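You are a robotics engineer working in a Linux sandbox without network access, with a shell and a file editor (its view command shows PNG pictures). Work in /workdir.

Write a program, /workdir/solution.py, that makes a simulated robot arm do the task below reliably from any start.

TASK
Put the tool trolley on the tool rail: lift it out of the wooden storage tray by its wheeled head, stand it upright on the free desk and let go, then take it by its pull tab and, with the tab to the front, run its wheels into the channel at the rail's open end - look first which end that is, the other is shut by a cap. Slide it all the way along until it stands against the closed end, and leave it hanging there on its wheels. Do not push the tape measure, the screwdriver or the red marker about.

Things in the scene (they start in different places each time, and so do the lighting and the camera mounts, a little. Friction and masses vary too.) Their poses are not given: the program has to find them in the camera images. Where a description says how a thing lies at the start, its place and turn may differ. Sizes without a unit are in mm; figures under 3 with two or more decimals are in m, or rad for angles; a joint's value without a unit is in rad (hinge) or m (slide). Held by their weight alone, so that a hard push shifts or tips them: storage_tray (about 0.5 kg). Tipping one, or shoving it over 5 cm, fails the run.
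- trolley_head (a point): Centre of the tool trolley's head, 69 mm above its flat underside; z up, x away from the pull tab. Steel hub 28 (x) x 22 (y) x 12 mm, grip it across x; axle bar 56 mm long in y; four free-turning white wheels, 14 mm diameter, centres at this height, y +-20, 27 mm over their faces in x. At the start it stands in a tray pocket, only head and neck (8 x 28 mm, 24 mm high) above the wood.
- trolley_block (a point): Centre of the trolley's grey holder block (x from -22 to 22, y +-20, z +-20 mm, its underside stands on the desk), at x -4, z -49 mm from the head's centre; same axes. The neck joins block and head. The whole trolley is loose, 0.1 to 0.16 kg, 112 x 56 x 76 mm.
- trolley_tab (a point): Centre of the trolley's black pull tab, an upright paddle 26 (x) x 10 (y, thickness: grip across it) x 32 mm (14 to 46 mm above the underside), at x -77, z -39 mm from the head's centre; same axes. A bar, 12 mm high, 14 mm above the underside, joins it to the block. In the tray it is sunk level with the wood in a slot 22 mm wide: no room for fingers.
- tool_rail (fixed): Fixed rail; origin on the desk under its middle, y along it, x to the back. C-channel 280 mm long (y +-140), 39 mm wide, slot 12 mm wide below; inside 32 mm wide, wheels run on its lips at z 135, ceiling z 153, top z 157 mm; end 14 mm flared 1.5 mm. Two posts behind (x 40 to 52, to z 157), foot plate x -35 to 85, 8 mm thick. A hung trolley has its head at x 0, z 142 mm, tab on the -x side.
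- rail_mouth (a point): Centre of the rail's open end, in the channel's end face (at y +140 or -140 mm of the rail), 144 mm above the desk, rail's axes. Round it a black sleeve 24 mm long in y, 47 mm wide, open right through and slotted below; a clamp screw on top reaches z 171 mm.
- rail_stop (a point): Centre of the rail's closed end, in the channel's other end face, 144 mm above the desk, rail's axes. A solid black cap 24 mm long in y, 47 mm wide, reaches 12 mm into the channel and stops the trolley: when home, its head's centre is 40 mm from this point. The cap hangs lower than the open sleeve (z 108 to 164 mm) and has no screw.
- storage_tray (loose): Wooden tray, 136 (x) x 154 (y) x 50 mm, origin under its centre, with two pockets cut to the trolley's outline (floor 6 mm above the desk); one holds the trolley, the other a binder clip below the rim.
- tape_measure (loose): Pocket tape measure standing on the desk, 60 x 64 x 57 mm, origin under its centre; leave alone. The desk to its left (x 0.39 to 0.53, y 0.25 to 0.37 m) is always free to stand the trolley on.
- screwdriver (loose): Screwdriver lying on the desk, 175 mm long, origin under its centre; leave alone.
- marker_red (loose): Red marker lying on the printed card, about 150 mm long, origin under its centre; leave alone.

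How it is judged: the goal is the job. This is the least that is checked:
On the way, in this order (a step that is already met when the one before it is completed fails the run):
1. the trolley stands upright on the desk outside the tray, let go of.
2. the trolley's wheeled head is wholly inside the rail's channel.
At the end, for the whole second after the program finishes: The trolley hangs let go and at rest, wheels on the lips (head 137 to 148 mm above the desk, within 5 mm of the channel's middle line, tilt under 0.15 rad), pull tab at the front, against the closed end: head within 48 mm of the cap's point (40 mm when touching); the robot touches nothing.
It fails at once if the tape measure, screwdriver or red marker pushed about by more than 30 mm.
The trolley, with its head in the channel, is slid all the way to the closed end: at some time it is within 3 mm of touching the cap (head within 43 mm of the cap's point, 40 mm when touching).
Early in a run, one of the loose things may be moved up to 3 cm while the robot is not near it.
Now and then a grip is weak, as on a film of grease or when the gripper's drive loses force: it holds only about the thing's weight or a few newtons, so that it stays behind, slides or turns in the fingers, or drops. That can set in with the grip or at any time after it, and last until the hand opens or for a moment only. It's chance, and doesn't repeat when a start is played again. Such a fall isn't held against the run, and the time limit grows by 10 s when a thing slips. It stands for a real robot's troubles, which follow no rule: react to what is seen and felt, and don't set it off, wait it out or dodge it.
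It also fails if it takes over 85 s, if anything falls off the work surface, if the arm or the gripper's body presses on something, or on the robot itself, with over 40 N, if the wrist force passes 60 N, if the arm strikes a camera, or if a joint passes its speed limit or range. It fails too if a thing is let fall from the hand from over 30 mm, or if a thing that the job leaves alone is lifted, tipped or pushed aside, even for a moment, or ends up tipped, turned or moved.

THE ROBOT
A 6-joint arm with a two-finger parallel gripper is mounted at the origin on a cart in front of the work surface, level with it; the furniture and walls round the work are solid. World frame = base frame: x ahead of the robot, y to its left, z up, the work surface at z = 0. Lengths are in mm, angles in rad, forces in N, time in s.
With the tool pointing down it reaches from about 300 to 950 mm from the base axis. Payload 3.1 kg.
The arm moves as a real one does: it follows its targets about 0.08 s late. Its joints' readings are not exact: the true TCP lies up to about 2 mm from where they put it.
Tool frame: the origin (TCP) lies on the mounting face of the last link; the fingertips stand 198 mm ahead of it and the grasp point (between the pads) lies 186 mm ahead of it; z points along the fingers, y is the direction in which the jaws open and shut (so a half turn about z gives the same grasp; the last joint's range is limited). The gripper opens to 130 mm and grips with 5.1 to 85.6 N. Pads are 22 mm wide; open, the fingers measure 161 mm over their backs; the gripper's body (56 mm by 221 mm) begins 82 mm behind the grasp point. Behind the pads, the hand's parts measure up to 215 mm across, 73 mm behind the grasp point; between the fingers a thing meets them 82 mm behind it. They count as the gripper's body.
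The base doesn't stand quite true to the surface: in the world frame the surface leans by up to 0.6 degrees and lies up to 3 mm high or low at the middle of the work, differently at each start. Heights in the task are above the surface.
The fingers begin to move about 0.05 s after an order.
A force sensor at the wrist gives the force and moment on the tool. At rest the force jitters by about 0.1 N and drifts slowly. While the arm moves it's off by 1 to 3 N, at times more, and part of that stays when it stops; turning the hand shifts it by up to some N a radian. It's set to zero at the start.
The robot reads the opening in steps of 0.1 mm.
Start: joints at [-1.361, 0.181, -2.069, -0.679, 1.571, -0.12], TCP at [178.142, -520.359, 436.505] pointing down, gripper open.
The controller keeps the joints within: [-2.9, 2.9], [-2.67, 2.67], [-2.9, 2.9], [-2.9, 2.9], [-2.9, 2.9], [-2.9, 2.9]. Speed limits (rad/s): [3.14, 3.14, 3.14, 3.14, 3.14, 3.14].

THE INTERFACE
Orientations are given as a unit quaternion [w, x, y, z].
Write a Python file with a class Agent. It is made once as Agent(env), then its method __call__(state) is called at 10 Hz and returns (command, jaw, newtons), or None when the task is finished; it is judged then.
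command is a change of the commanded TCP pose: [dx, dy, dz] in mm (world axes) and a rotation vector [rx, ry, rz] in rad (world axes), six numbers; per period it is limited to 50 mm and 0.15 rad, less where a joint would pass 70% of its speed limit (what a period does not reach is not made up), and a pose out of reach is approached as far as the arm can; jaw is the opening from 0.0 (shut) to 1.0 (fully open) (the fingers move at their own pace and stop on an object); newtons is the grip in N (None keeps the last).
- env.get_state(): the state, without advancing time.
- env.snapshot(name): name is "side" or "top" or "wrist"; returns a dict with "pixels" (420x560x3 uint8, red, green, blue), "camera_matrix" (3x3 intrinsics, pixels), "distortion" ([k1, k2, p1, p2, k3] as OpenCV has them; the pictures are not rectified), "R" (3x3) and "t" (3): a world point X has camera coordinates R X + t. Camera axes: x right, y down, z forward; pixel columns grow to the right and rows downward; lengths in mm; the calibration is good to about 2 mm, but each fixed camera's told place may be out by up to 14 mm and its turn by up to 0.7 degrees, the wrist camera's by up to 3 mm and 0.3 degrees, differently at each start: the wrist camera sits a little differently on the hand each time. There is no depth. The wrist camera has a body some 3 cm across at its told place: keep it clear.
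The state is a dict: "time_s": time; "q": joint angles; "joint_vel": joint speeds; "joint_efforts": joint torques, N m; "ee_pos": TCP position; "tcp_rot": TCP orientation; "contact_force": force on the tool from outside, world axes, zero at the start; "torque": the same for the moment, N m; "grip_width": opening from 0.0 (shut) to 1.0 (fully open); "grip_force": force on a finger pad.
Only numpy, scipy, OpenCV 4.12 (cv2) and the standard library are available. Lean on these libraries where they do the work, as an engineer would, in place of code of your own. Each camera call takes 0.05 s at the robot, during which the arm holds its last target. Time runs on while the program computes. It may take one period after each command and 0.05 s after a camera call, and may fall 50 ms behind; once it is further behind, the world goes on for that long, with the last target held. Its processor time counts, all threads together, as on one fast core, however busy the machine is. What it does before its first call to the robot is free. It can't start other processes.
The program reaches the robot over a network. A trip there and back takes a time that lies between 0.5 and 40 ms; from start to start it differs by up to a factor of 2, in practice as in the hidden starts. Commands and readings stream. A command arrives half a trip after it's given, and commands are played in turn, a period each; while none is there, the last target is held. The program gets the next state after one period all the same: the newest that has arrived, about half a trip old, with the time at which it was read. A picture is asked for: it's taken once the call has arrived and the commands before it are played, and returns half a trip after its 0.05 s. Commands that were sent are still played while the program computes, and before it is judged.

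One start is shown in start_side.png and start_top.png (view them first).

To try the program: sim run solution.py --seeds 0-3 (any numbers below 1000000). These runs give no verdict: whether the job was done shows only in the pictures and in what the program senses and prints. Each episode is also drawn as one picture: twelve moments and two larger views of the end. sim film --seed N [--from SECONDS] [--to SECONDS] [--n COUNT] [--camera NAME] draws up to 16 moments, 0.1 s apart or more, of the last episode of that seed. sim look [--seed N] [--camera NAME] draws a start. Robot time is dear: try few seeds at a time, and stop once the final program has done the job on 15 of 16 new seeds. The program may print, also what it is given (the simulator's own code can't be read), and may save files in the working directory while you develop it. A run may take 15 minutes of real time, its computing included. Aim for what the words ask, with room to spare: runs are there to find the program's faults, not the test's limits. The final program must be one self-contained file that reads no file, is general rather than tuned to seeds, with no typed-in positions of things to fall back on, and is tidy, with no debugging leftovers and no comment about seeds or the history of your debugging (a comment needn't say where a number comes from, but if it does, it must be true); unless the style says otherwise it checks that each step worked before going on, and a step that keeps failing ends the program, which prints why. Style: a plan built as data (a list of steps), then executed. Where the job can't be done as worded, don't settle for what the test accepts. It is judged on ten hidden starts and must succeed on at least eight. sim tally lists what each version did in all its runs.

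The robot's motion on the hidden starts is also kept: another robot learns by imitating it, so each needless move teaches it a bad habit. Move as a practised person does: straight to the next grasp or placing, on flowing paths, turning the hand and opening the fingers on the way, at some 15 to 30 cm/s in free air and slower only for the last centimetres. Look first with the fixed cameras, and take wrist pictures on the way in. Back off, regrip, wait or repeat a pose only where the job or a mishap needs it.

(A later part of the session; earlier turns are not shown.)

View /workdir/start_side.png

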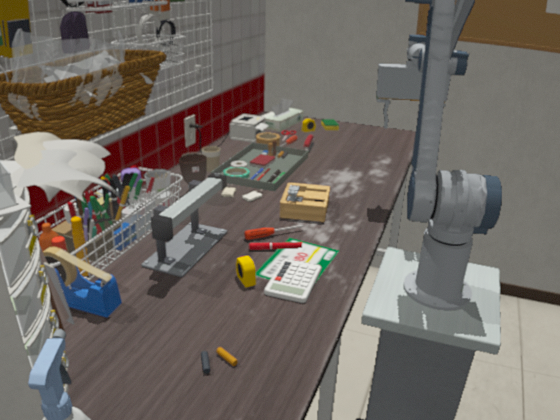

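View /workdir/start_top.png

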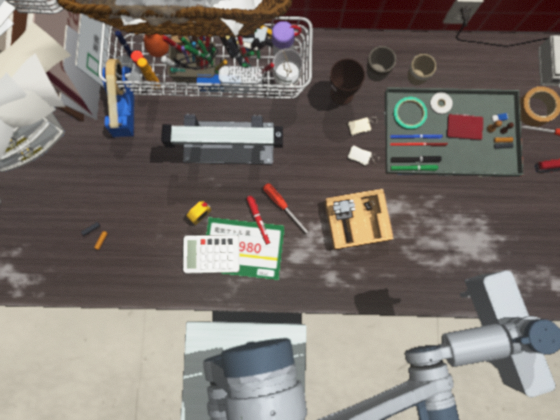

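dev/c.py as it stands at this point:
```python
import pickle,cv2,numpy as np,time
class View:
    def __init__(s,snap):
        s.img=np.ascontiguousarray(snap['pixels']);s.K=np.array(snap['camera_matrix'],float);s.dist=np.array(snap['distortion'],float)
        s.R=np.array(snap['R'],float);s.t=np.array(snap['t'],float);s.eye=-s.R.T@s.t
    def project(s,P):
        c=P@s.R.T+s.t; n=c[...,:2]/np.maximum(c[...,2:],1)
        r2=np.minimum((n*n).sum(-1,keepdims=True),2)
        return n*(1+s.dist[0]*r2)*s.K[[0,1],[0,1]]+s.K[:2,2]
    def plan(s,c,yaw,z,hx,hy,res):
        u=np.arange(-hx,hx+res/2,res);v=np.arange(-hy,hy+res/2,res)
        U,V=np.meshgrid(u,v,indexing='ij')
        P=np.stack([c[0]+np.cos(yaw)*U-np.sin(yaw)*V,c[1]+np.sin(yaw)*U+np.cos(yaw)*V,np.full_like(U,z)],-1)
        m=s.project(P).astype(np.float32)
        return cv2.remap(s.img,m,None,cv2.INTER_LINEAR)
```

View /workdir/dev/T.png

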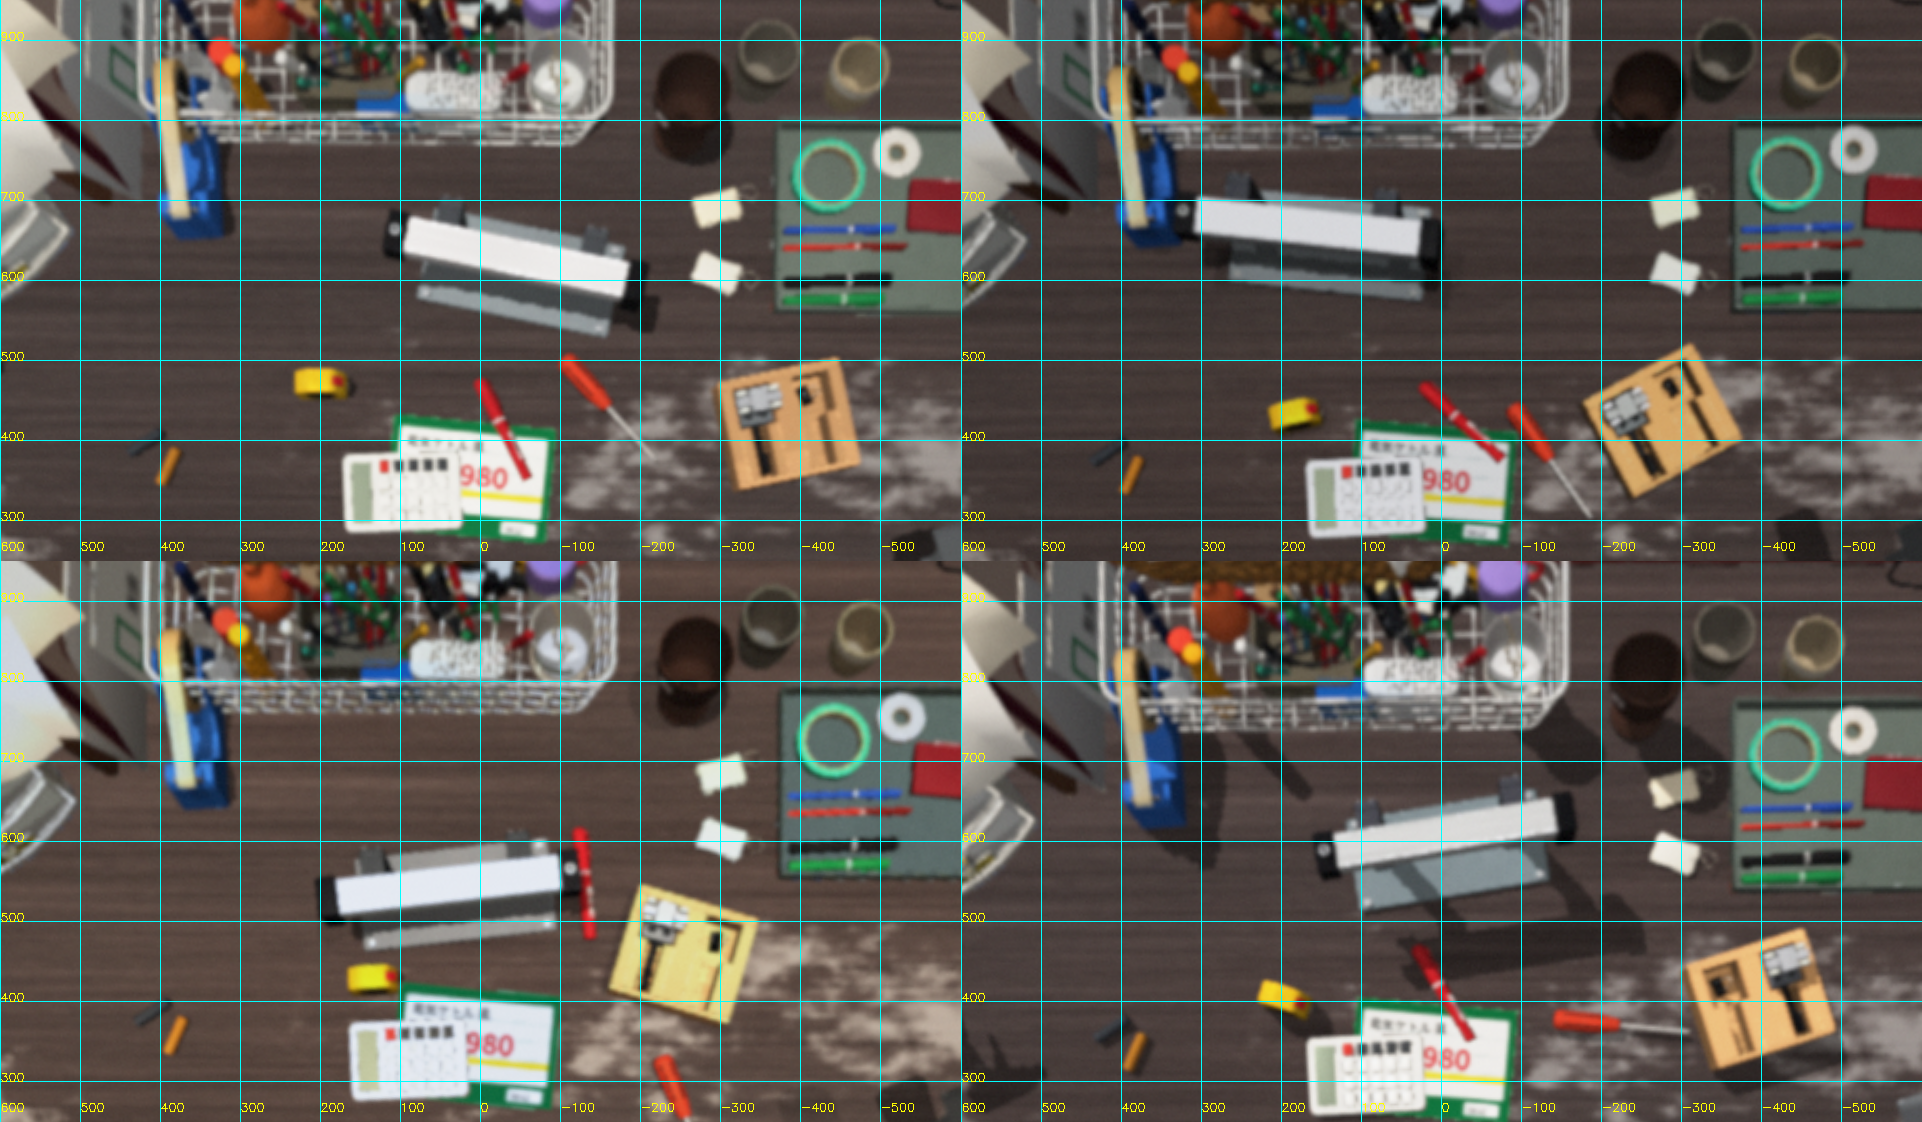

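```bash
cd /workdir; cat >> dev/c.py <<'E'
from scipy.spatial.transform import Rotation as Rot
def rz(a): return np.array([[np.cos(a),-np.sin(a),0],[np.sin(a),np.cos(a),0],[0,0,1.]])
def find_tray(v,c=(550,0),hx=300,hy=650,res=2.5):
    im=v.plan(c,0,50,hx,hy,res)
    hsv=cv2.cvtColor(im,cv2.COLOR_RGB2HSV)
    m=cv2.inRange(hsv,(10,70,115),(34,200,255))
    m=cv2.morphologyEx(m,cv2.MORPH_OPEN,np.ones((2,2),np.uint8))
    best=None
    for k in cv2.findContours(m,cv2.RETR_EXTERNAL,cv2.CHAIN_APPROX_SIMPLE)[0]:
        (b,a),(w,h),ang=cv2.minAreaRect(k)
        e=abs(min(w,h)*res-136)+abs(max(w,h)*res-154)
        if best is None or e<best[0]: best=(e,np.array([c[0]-hx+a*res,c[1]-hy+b*res]),(-np.radians(ang)+np.pi/4)%(np.pi/2)-np.pi/4,w*res,h*res)
    return best
def find_rail(v):
    res=4.;c=(600,0);best=(-1,)
    t=np.zeros((15,73),np.float32);t[3:-3,5:-5]=1
    for yaw in np.arange(-.5,.51,.04):
        g=v.plan(c,yaw,157,240,440,res).min(2).astype(np.float32)
        r=cv2.matchTemplate(g,t,cv2.TM_CCOEFF_NORMED)
        _,s,_,(j,i)=cv2.minMaxLoc(r)
        if s>best[0]: best=(s,np.array(c)+rz(yaw)[:2,:2]@[(i+7)*res-240,(j+36)*res-440],yaw)
    return best
E
python3 - <<'E'
import sys;sys.path.insert(0,'dev')
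from c import *
T=[];U=[]
for i in range(16):
    d=pickle.load(open('dev/d/s%d.pkl'%i,'rb'));v=View(d['top'])
    t0=time.time();a=find_tray(v);t1=time.time();b=find_rail(v);print(i,np.round(a[1]),round(a[2],2),np.round([a[0],a[3],a[4]]),'|',round(b[0],2),np.round(b[1]),round(b[2],2),t1-t0,time.time()-t1)
    T.append(np.hstack([v.plan(a[1],a[2],50,90,90,1)[::-1,::-1,::-1],v.plan(b[1],b[2],157,90,180,1)[::-1,::-1,::-1]]))
cv2.imwrite('dev/T.png',np.vstack([np.hstack(T[i:i+2]) for i in range(0,16,2)]))
E
```

View /workdir/dev/T.png

```text
0 [ 424. -381.] 0.21 [ 18. 142. 166.] | 0.82 [598. -45.] -0.22 0.017151594161987305 0.06918954849243164
1 [ 470. -286.] -0.29 [  8. 159. 139.] | 0.84 [604.  25.] 0.18 0.012140035629272461 0.06866741180419922
2 [ 448. -269.] -0.32 [ 15. 162. 143.] | 0.83 [561. -49.] 0.02 0.011707305908203125 0.06816411018371582
3 [ 391. -328.] 0.03 [ 12. 141. 161.] | 0.84 [503.  34.] 0.02 0.011871576309204102 0.06841206550598145
4 [ 432. -359.] 0.17 [  8. 140. 159.] | 0.83 [627.  26.] 0.06 0.012441635131835938 0.0682368278503418
5 [ 412. -391.] -0.44 [  8. 158. 139.] | 0.86 [516.  84.] -0.22 0.01167154312133789 0.06764435768127441
6 [ 365. -352.] -0.11 [  8. 159. 140.] | 0.84 [619.  73.] 0.18 0.012515783309936523 0.06951022148132324
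7 [ 429. -275.] 0.49 [  9. 140. 159.] | 0.86 [631. 150.] -0.1 0.012033462524414062 0.06997442245483398
8 [ 462. -253.] -0.29 [ 15. 162. 142.] | 0.85 [520.  32.] 0.1 0.011834383010864258 0.06640982627868652
9 [ 466. -275.] 0.05 [ 10. 140. 161.] | 0.84 [626.  41.] -0.14 0.012611150741577148 0.06820440292358398
10 [ 373. -392.] 0.19 [ 12. 142. 160.] | 0.85 [642. -27.] -0.06 0.012099027633666992 0.06903910636901855
11 [ 405. -393.] 0.31 [ 19. 141. 168.] | 0.84 [577.  -8.] 0.18 0.012310504913330078 0.0681157112121582
12 [ 430. -384.] 0.24 [  9. 140. 159.] | 0.81 [556. 110.] 0.18 0.012065887451171875 0.0679163932800293
13 [ 420. -325.] 0.0 [ 10. 140. 160.] | 0.84 [571.  21.] -0.18 0.011611700057983398 0.07121825218200684
14 [ 429. -377.] -0.11 [ 14. 161. 142.] | 0.82 [569.  93.] -0.14 0.011541128158569336 0.06962800025939941
15 [ 435. -409.] 0.24 [ 10. 141. 159.] | 0.87 [534.  85.] -0.18 0.011826276779174805 0.06791496276855469
```

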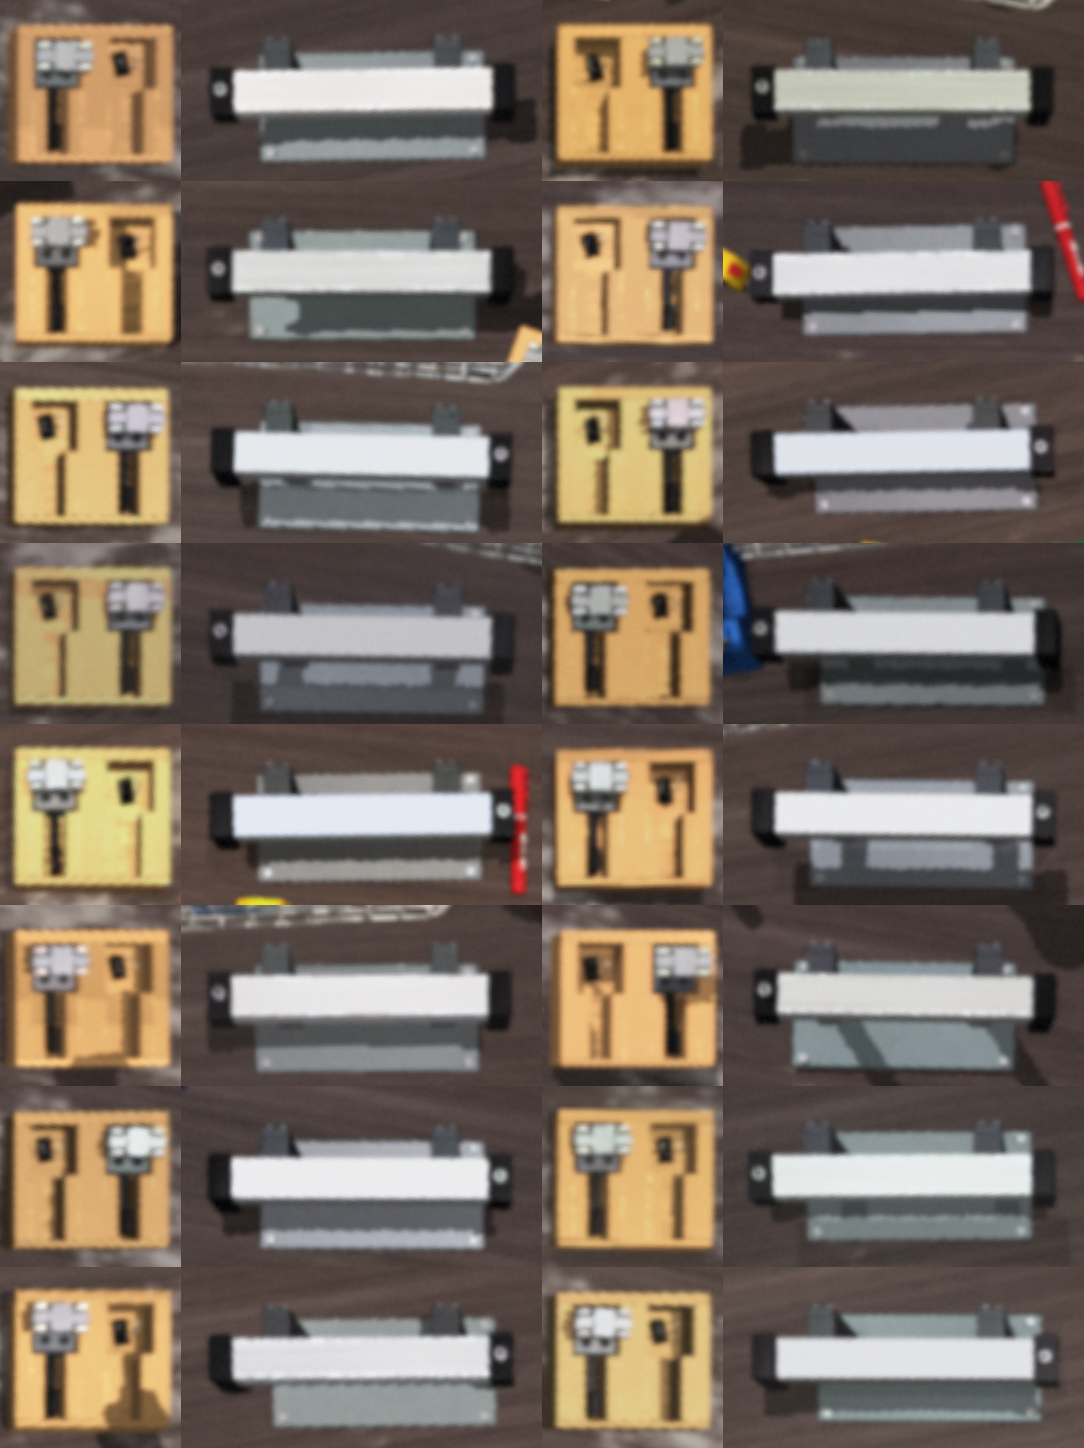

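```bash
cd /workdir; cat > dev/probe1.py <<'E'
import sys;sys.path.insert(0,'/workdir/dev')
from c import *
def down(a): return Rot.from_matrix(rz(a)@np.diag([1,-1,-1.]))
class Agent:
    def __init__(s,env): s.env=env;s.g=s.run();s.log=[];s.pics=[];s.jaw=1.
    def __call__(s,st):
        s.st=st
        c=next(s.g,None)
        s.log.append((st,s.p.copy(),s.R.as_matrix()))
        if c is None:
            pickle.dump((s.log,s.pics),open('/workdir/dev/d/p1.pkl','wb'));return None
        return c,s.jaw,None
    def snap(s,tag):
        v=s.env.snapshot('wrist');s.pics.append((tag,v,s.env.get_state()));return View(v)
    def go(s,g,a,T,mid=False):
        p=np.array(g)+[0,0,186];d=p-s.p;w=(down(a)*s.R.inv()).as_rotvec();n=int(T*10);f=lambda u:u*u*(3-2*u)
        for i in range(n):
            k=f((i+1)/n)-f(i/n);s.p=s.p+k*d;s.R=Rot.from_rotvec(k*w)*s.R
            if mid and i==int(n*.7): s.snap('moving')
            yield np.r_[k*d,k*w]
        for i in range(4): yield np.zeros(6)
    def run(s):
        s.p=np.array(s.st['ee_pos']);s.R=Rot.from_quat(s.st['tcp_rot'],scalar_first=True)
        v=View(s.env.snapshot('top'));a=find_tray(v);b=find_rail(v)
        h=a[1]+rz(a[2])[:2,:2]@[34,36]
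        yield from s.go([*h,200],a[2]-np.pi/2,1.5,True);s.snap('t200')
        yield from s.go([*h,150],a[2]-np.pi/2,.6);s.snap('t150')
        yield from s.go([*h,110],a[2]-np.pi/2,.6);s.snap('t110')
        s.jaw=.4
        yield from s.go([*(h+rz(a[2])[:2,:2]@[-77,0]),130],a[2],1.5);s.snap('tab')
        yield from s.go([*(b[1]+rz(b[2])[:2,:2]@[-90,-100]),220],b[2],1.5,True);s.snap('r')
        yield from s.go([*(b[1]+rz(b[2])[:2,:2]@[-90,190]),160],b[2],1.5,True);s.snap('m160')
        s.jaw=.08
        yield from s.go([*(b[1]+rz(b[2])[:2,:2]@[-85,170]),110],b[2],.8);s.snap('m110')
E
sim run dev/probe1.py --seeds 0; cat > dev/v1.py <<'E'
import sys;sys.path.insert(0,'dev')
from c import *
log,pics=pickle.load(open('dev/d/p1.pkl','rb'))
np.set_printoptions(precision=2,suppress=True,linewidth=200)
T=[p[1]['pixels'][...,::-1] for p in pics]
while len(T)%3:T.append(T[0]*0)
cv2.imwrite('dev/T.png',np.vstack([np.hstack(T[i:i+3]) for i in range(0,len(T),3)]))
for tag,v,st in pics:
    v=View(v);R=Rot.from_quat(st['tcp_rot'],scalar_first=True).as_matrix()
    print(tag,st['time_s'],R.T@(v.eye-st['ee_pos']),Rot.from_matrix(v.R@R).as_rotvec()*57.3)
for st,p,R in log[:60]+log[-10:]:
    print(round(st['time_s'],3),p,st['ee_pos']-p,(Rot.from_quat(st['tcp_rot'],scalar_first=True)*Rot.from_matrix(R).inv()).as_rotvec()*57.3,st['contact_force'],st['torque'],round(st['grip_width']*130,1),st['q'][5].round(2))
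E
python3 dev/v1.py
```

View /workdir/dev/T.png

```text
seed 0: ran (13.14 s)
  peaks (forces smoothed over 0.04 s; joint_speed as a share of its limit): {'wrist_N': 5.92, 'joint_speed': 0.52}
seed 0 drawn, picture: /workdir/pics/film_19_0.png
1 run
moving 1.175 [88.23 21.7  17.02] [ 12.1   12.08 -89.21]
t200 2.1667 [81.61  6.91 20.86] [ 12.22  12.31 -89.34]
t150 3.2583 [81.65  6.87 20.81] [ 12.21  12.31 -89.34]
t110 4.35 [81.63  6.88 20.86] [ 12.22  12.31 -89.34]
tab 6.35 [81.41  7.08 20.92] [ 12.24  12.31 -89.34]
moving 7.45 [77.59 17.35 25.57] [ 12.38  12.23 -88.32]
r 8.4417 [81.59  6.89 20.93] [ 12.22  12.32 -89.35]
moving 9.5333 [82.16 20.24 18.11] [ 12.21  12.28 -89.48]
m160 10.525 [81.63  6.89 20.87] [ 12.22  12.31 -89.34]
m110 11.825 [81.59  6.78 20.84] [ 12.22  12.31 -89.33]
0.0 [ 182.15 -517.38  431.33] [-3.45 -2.31  0.58] [ 0.01 -0.    0.09] [0. 0. 0.] [-0. -0.  0.] 130.0 -0.12
0.175 [ 191.85 -510.87  429.68] [-13.11  -8.81   2.23] [0.03 0.   0.33] [-0.15  0.13  0.17] [0.   0.02 0.02] 130.0 -0.12
0.275 [ 206.84 -500.81  427.14] [-26.88 -18.16   5.23] [-0.12  0.29  0.39] [-5.68 -2.54  0.13] [-0.24  0.67  0.01] 130.0 -0.11
0.375 [ 226.15 -487.84  423.86] [-37.14 -25.29   8.44] [-0.29  0.21  0.66] [-2.4  -0.02  1.78] [-0.08  0.14 -0.  ] 130.0 -0.09
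0.475 [ 248.83 -472.61  420.01] [-45.3  -30.85  10.44] [-0.33  0.18  0.9 ] [-0.75 -1.1   0.23] [-0.05  0.11 -0.01] 130.0 -0.05
0.575 [ 273.92 -455.77  415.75] [-51.56 -35.15  11.62] [-0.32  0.17  1.06] [-2.36  0.47 -0.67] [-0.04  0.09 -0.  ] 130.0 -0.0
0.675 [ 300.44 -437.96  411.25] [-55.82 -38.11  12.43] [-0.31  0.16  1.15] [-2.34 -0.09  0.64] [-0.03  0.06 -0.  ] 130.0 0.05
0.775 [ 327.45 -419.83  406.66] [-58.18 -39.32  13.97] [-0.42  0.1   1.18] [-2.16  0.19  1.63] [ 0.01  0.06 -0.  ] 130.0 0.12
0.875 [ 353.98 -402.02  402.16] [-58.45 -39.38  14.61] [-0.48  0.08  1.17] [-0.56 -0.38 -0.57] [0.03 0.03 0.  ] 130.0 0.19
0.975 [ 379.06 -385.17  397.9 ] [-56.62 -38.12  14.4 ] [-0.49  0.08  1.14] [-1.73 -0.58 -0.39] [0.02 0.02 0.01] 130.0 0.27
1.075 [ 401.74 -369.94  394.05] [-52.3  -35.01  13.67] [-0.45  0.02  1.12] [0.02 0.94 1.  ] [-0.02 -0.01  0.01] 130.0 0.34
1.275 [ 421.05 -356.98  390.77] [-41.8  -26.35  10.03] [-0.28  0.14  0.97] [-1.35  0.61  0.84] [0.08 0.08 0.01] 130.0 0.42
1.375 [ 436.04 -346.91  388.23] [-39.75 -26.04  10.24] [-0.48  0.2   0.65] [-0.19  1.21 -0.78] [ 0.01  0.01 -0.  ] 130.0 0.47
1.475 [ 445.74 -340.4   386.58] [-29.1  -18.44   8.32] [-0.35  0.1   0.55] [ 0.26 -0.04  0.41] [-0.   -0.01 -0.01] 130.0 0.52
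1.575 [ 449.18 -338.09  386.  ] [-16.71  -9.86   6.2 ] [-0.32  0.05  0.32] [ 1.35  1.67 -0.22] [ 0.16 -0.19  0.  ] 130.0 0.56
1.675 [ 449.18 -338.09  386.  ] [-6.17 -2.83  4.49] [-0.37  0.06  0.09] [ 1.41  0.88 -0.2 ] [ 0.12 -0.13  0.  ] 130.0 0.58
1.775 [ 449.18 -338.09  386.  ] [-1.49 -0.21  4.14] [-0.47  0.05 -0.03] [ 0.84  1.14 -0.14] [ 0.08 -0.09 -0.  ] 130.0 0.6
1.875 [ 449.18 -338.09  386.  ] [-0.75 -0.18  4.3 ] [-0.55  0.05 -0.08] [-0.06 -0.12  0.15] [ 0.01  0.   -0.  ] 130.0 0.6
1.975 [ 449.18 -338.09  386.  ] [-0.63 -0.31  4.46] [-0.58  0.04 -0.08] [-0.01 -0.21  0.08] [0.02 0.01 0.  ] 130.0 0.6
2.075 [ 449.18 -338.09  382.3 ] [-0.56 -0.38  8.23] [-0.59  0.04 -0.08] [ 0.12  0.02 -0.05] [0.03 0.01 0.  ] 130.0 0.6
2.267 [ 449.18 -338.09  373.04] [-0.41 -0.52 17.51] [-0.64  0.01 -0.08] [-0.37  0.48  0.54] [0.06 0.04 0.  ] 130.0 0.6
2.367 [ 449.18 -338.09  361.  ] [ 0.37 -1.26 27.98] [-0.82 -0.18 -0.08] [-0.19 -0.08  1.61] [ 0.01 -0.    0.  ] 130.0 0.6
2.467 [ 449.18 -338.09  348.96] [ 0.29 -1.19 31.28] [-0.77 -0.13 -0.08] [-0.13  0.49  0.75] [0.05 0.02 0.  ] 130.0 0.6
2.567 [ 449.18 -338.09  339.7 ] [ 0.19 -1.1  28.47] [-0.7  -0.06 -0.08] [-0.01 -0.22  0.59] [0.03 0.   0.  ] 130.0 0.6
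2.667 [ 449.18 -338.09  336.  ] [ 0.18 -1.1  20.02] [-0.66 -0.02 -0.08] [ 0.01 -0.05 -0.51] [ 0.03  0.01 -0.  ] 130.0 0.6
2.767 [ 449.18 -338.09  336.  ] [ 0.11 -1.06 10.2 ] [-0.62  0.02 -0.08] [ 0.92  0.76 -1.52] [ 0.01 -0.02 -0.  ] 130.0 0.6
2.867 [ 449.18 -338.09  336.  ] [-0.09 -0.92  5.39] [-0.61  0.04 -0.07] [ 0.05 -0.43 -0.41] [ 0.   -0.01  0.  ] 130.0 0.6
2.967 [ 449.18 -338.09  336.  ] [-0.17 -0.77  4.86] [-0.65  0.01 -0.06] [0.05 0.06 0.59] [0.02 0.   0.  ] 130.0 0.6
3.067 [ 449.18 -338.09  336.  ] [-0.23 -0.7   4.78] [-0.65  0.01 -0.05] [0.13 0.17 0.22] [ 0.03 -0.    0.  ] 130.0 0.6
3.167 [ 449.18 -338.09  333.04] [-0.31 -0.64  7.63] [-0.63  0.02 -0.05] [-0.08 -0.04 -0.02] [ 0.02 -0.   -0.  ] 130.0 0.6
3.358 [ 449.18 -338.09  325.63] [-0.4  -0.54 14.92] [-0.64  0.02 -0.05] [-0.14 -0.03  0.45] [0.04 0.02 0.  ] 130.0 0.6
3.458 [ 449.18 -338.09  316.  ] [-0.39 -0.52 22.4 ] [-0.69 -0.04 -0.04] [-0.01  0.28  1.35] [0.04 0.01 0.  ] 130.0 0.6
3.558 [ 449.18 -338.09  306.37] [-0.46 -0.56 25.18] [-0.67 -0.01 -0.05] [ 0.28 -0.73  0.34] [0.03 0.02 0.  ] 130.0 0.6
3.658 [ 449.18 -338.09  298.96] [-0.53 -0.61 22.98] [-0.62  0.04 -0.06] [-0.52 -0.24 -0.32] [0.03 0.01 0.  ] 130.0 0.6
3.758 [ 449.18 -338.09  296.  ] [-0.59 -0.63 16.13] [-0.58  0.08 -0.06] [ 0.36 -0.16  0.16] [ 0.02 -0.01  0.  ] 130.0 0.6
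3.858 [ 449.18 -338.09  296.  ] [-0.63 -0.65  8.38] [-0.56  0.1  -0.07] [ 0.3  -0.1  -0.71] [ 0.02 -0.    0.  ] 130.0 0.6
3.958 [ 449.18 -338.09  296.  ] [-0.63 -0.68  4.78] [-0.57  0.09 -0.07] [ 0.01  0.1  -0.45] [ 0.02 -0.    0.  ] 130.0 0.6
4.058 [ 449.18 -338.09  296.  ] [-0.58 -0.71  4.54] [-0.62  0.04 -0.07] [-0.02 -0.06  0.61] [0.02 0.01 0.01] 130.0 0.6
4.158 [ 449.18 -338.09  296.  ] [-0.58 -0.7   4.56] [-0.62  0.03 -0.07] [ 0.   -0.12  0.34] [ 0.03  0.01 -0.  ] 130.0 0.6
4.258 [ 448.22 -338.3   296.25] [ 0.38 -0.5   4.3 ] [-0.62  0.03 -1.22] [ 0.09 -0.01  0.28] [ 0.03  0.   -0.  ] 130.0 0.6
4.45 [ 445.53 -338.87  296.97] [3.07 0.07 3.57] [-0.62  0.01 -4.32] [ 0.2   0.42 -0.01] [ 0.04 -0.01 -0.  ] 129.5 0.6
4.55 [ 441.35 -339.77  298.08] [6.46 0.79 2.  ] [-0.58  0.05 -8.19] [0.79 0.73 0.07] [ 0.04 -0.03 -0.01] 109.2 0.57
4.65 [ 435.98 -340.92  299.51] [9.43 1.41 0.45] [ -0.54   0.08 -11.7 ] [ 0.81  0.07 -0.29] [ 0.03 -0.02 -0.01] 80.5 0.52
4.75 [ 429.66 -342.27  301.19] [11.83  1.87 -0.27] [ -0.56   0.05 -14.55] [-0.09 -0.78  0.7 ] [ 0.03 -0.03 -0.  ] 56.7 0.43
4.85 [ 422.68 -343.77  303.04] [13.64  2.24 -0.75] [ -0.54  -0.03 -16.73] [ 0.41 -0.67 -0.32] [ 0.03 -0.02 -0.01] 52.6 0.32
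4.95 [ 415.3  -345.35  305.  ] [14.87  2.49 -1.05] [ -0.5   -0.11 -18.22] [0.5  0.21 0.21] [ 0.02 -0.   -0.01] 52.1 0.18
5.05 [ 407.78 -346.96  307.  ] [15.51  2.61 -1.19] [ -0.46  -0.19 -19.04] [-0.1  -0.42 -0.24] [ 0.03  0.   -0.01] 52.1 0.02
5.15 [ 400.4  -348.54  308.96] [15.58  2.61 -1.18] [ -0.4   -0.26 -19.3 ] [-2.08 -0.68 -1.31] [0.02 0.02 0.  ] 52.0 -0.14
5.25 [ 393.41 -350.04  310.81] [15.07  2.48 -1.01] [ -0.33  -0.32 -18.93] [-0.27 -1.81  0.77] [0.02 0.02 0.  ] 52.0 -0.3
5.35 [ 387.1  -351.39  312.49] [14.    2.23 -0.66] [ -0.26  -0.38 -17.76] [-0.29 -0.11  0.94] [0.01 0.03 0.  ] 52.0 -0.47
5.45 [ 381.72 -352.55  313.92] [12.37  1.84 -0.02] [ -0.22  -0.45 -15.86] [-1.05 -0.34  0.52] [0.01 0.04 0.01] 52.0 -0.62
5.55 [ 377.55 -353.44  315.03] [10.18  1.31  0.88] [ -0.21  -0.53 -13.24] [-0.75  0.15  1.42] [ 0.01  0.04 -0.  ] 52.0 -0.77
5.65 [ 374.85 -354.02  315.75] [7.4  0.61 1.97] [-0.25 -0.58 -9.91] [-1.25 -0.25  0.92] [0.   0.04 0.01] 52.0 -0.89
5.75 [ 373.89 -354.22  316.  ] [ 3.92 -0.2   2.89] [-0.31 -0.49 -5.9 ] [-0.6  -0.88  0.69] [0.01 0.05 0.02] 52.0 -0.99
5.85 [ 373.89 -354.22  316.  ] [ 0.8  -1.02  3.69] [-0.36 -0.39 -2.48] [-0.79 -0.63  0.12] [-0.    0.06  0.02] 52.0 -1.05
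5.95 [ 373.89 -354.22  316.  ] [-0.85 -1.67  4.  ] [-0.3  -0.42 -1.06] [-0.31 -0.48  0.41] [-0.01  0.05  0.01] 52.0 -1.08
6.05 [ 373.89 -354.22  316.  ] [-1.41 -1.91  4.12] [-0.2  -0.48 -0.9 ] [-0.7  -0.48  0.22] [0.   0.05 0.01] 52.0 -1.09
6.15 [ 373.89 -354.22  316.  ] [-1.35 -1.72  4.31] [-0.15 -0.53 -0.89] [-0.6  -0.35  0.17] [-0.01  0.03  0.01] 52.0 -1.09
6.25 [ 375.35 -351.27  317.15] [-2.63 -4.39  3.3 ] [-0.11 -0.56 -0.56] [-0.77 -0.44  0.19] [-0.01  0.04  0.  ] 52.0 -1.09
6.45 [ 379.46 -342.97  320.37] [ -6.11 -11.83   0.26] [-0.08 -0.59  0.29] [-0.55 -0.49 -0.16] [-0.02  0.03  0.01] 52.0 -1.08
10.825 [552.1  150.07 321.  ] [ 0.16  7.55 23.91] [-0.25 -0.78 -0.89] [-0.79 -0.78  0.61] [0.03 0.05 0.01] 13.3 0.4
10.925 [552.19 146.29 311.82] [-0.21  7.94 24.67] [-0.28 -0.66 -0.89] [-0.28 -0.81  0.12] [ 0.02  0.05 -0.  ] 10.8 0.39
11.025 [552.27 142.99 303.81] [-0.4   7.27 23.24] [-0.3  -0.59 -0.91] [-0.32 -0.83  0.72] [0.01 0.04 0.  ] 10.4 0.39
11.125 [552.33 140.65 298.15] [-0.45  5.63 19.52] [-0.31 -0.55 -0.93] [-1.05 -0.65  0.16] [-0.    0.04  0.  ] 10.4 0.38
11.225 [552.35 139.77 296.  ] [-0.47  3.03 13.43] [-0.31 -0.52 -0.94] [-0.5   0.07 -0.15] [0.02 0.03 0.  ] 10.4 0.37
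11.325 [552.35 139.77 296.  ] [-0.41  0.24  7.44] [-0.32 -0.5  -0.97] [-1.18 -0.49 -0.38] [ 0.01  0.03 -0.01] 10.4 0.37
11.425 [552.35 139.77 296.  ] [-0.19 -1.79  4.82] [-0.32 -0.52 -1.06] [-0.43 -0.7  -0.79] [0.   0.03 0.01] 10.4 0.37
11.525 [552.35 139.77 296.  ] [-0.15 -2.13  4.65] [-0.57 -0.6  -1.05] [-0.67 -0.4   0.06] [0.01 0.04 0.  ] 10.4 0.37
11.625 [552.35 139.77 296.  ] [-0.27 -1.53  4.67] [-0.27 -0.56 -1.01] [-0.73 -0.51  0.57] [-0.01  0.04  0.01] 10.4 0.37
11.725 [552.35 139.77 296.  ] [-0.49 -0.62  4.66] [-0.25 -0.56 -0.92] [-0.43 -0.4   0.59] [0.02 0.03 0.  ] 10.4 0.37
```

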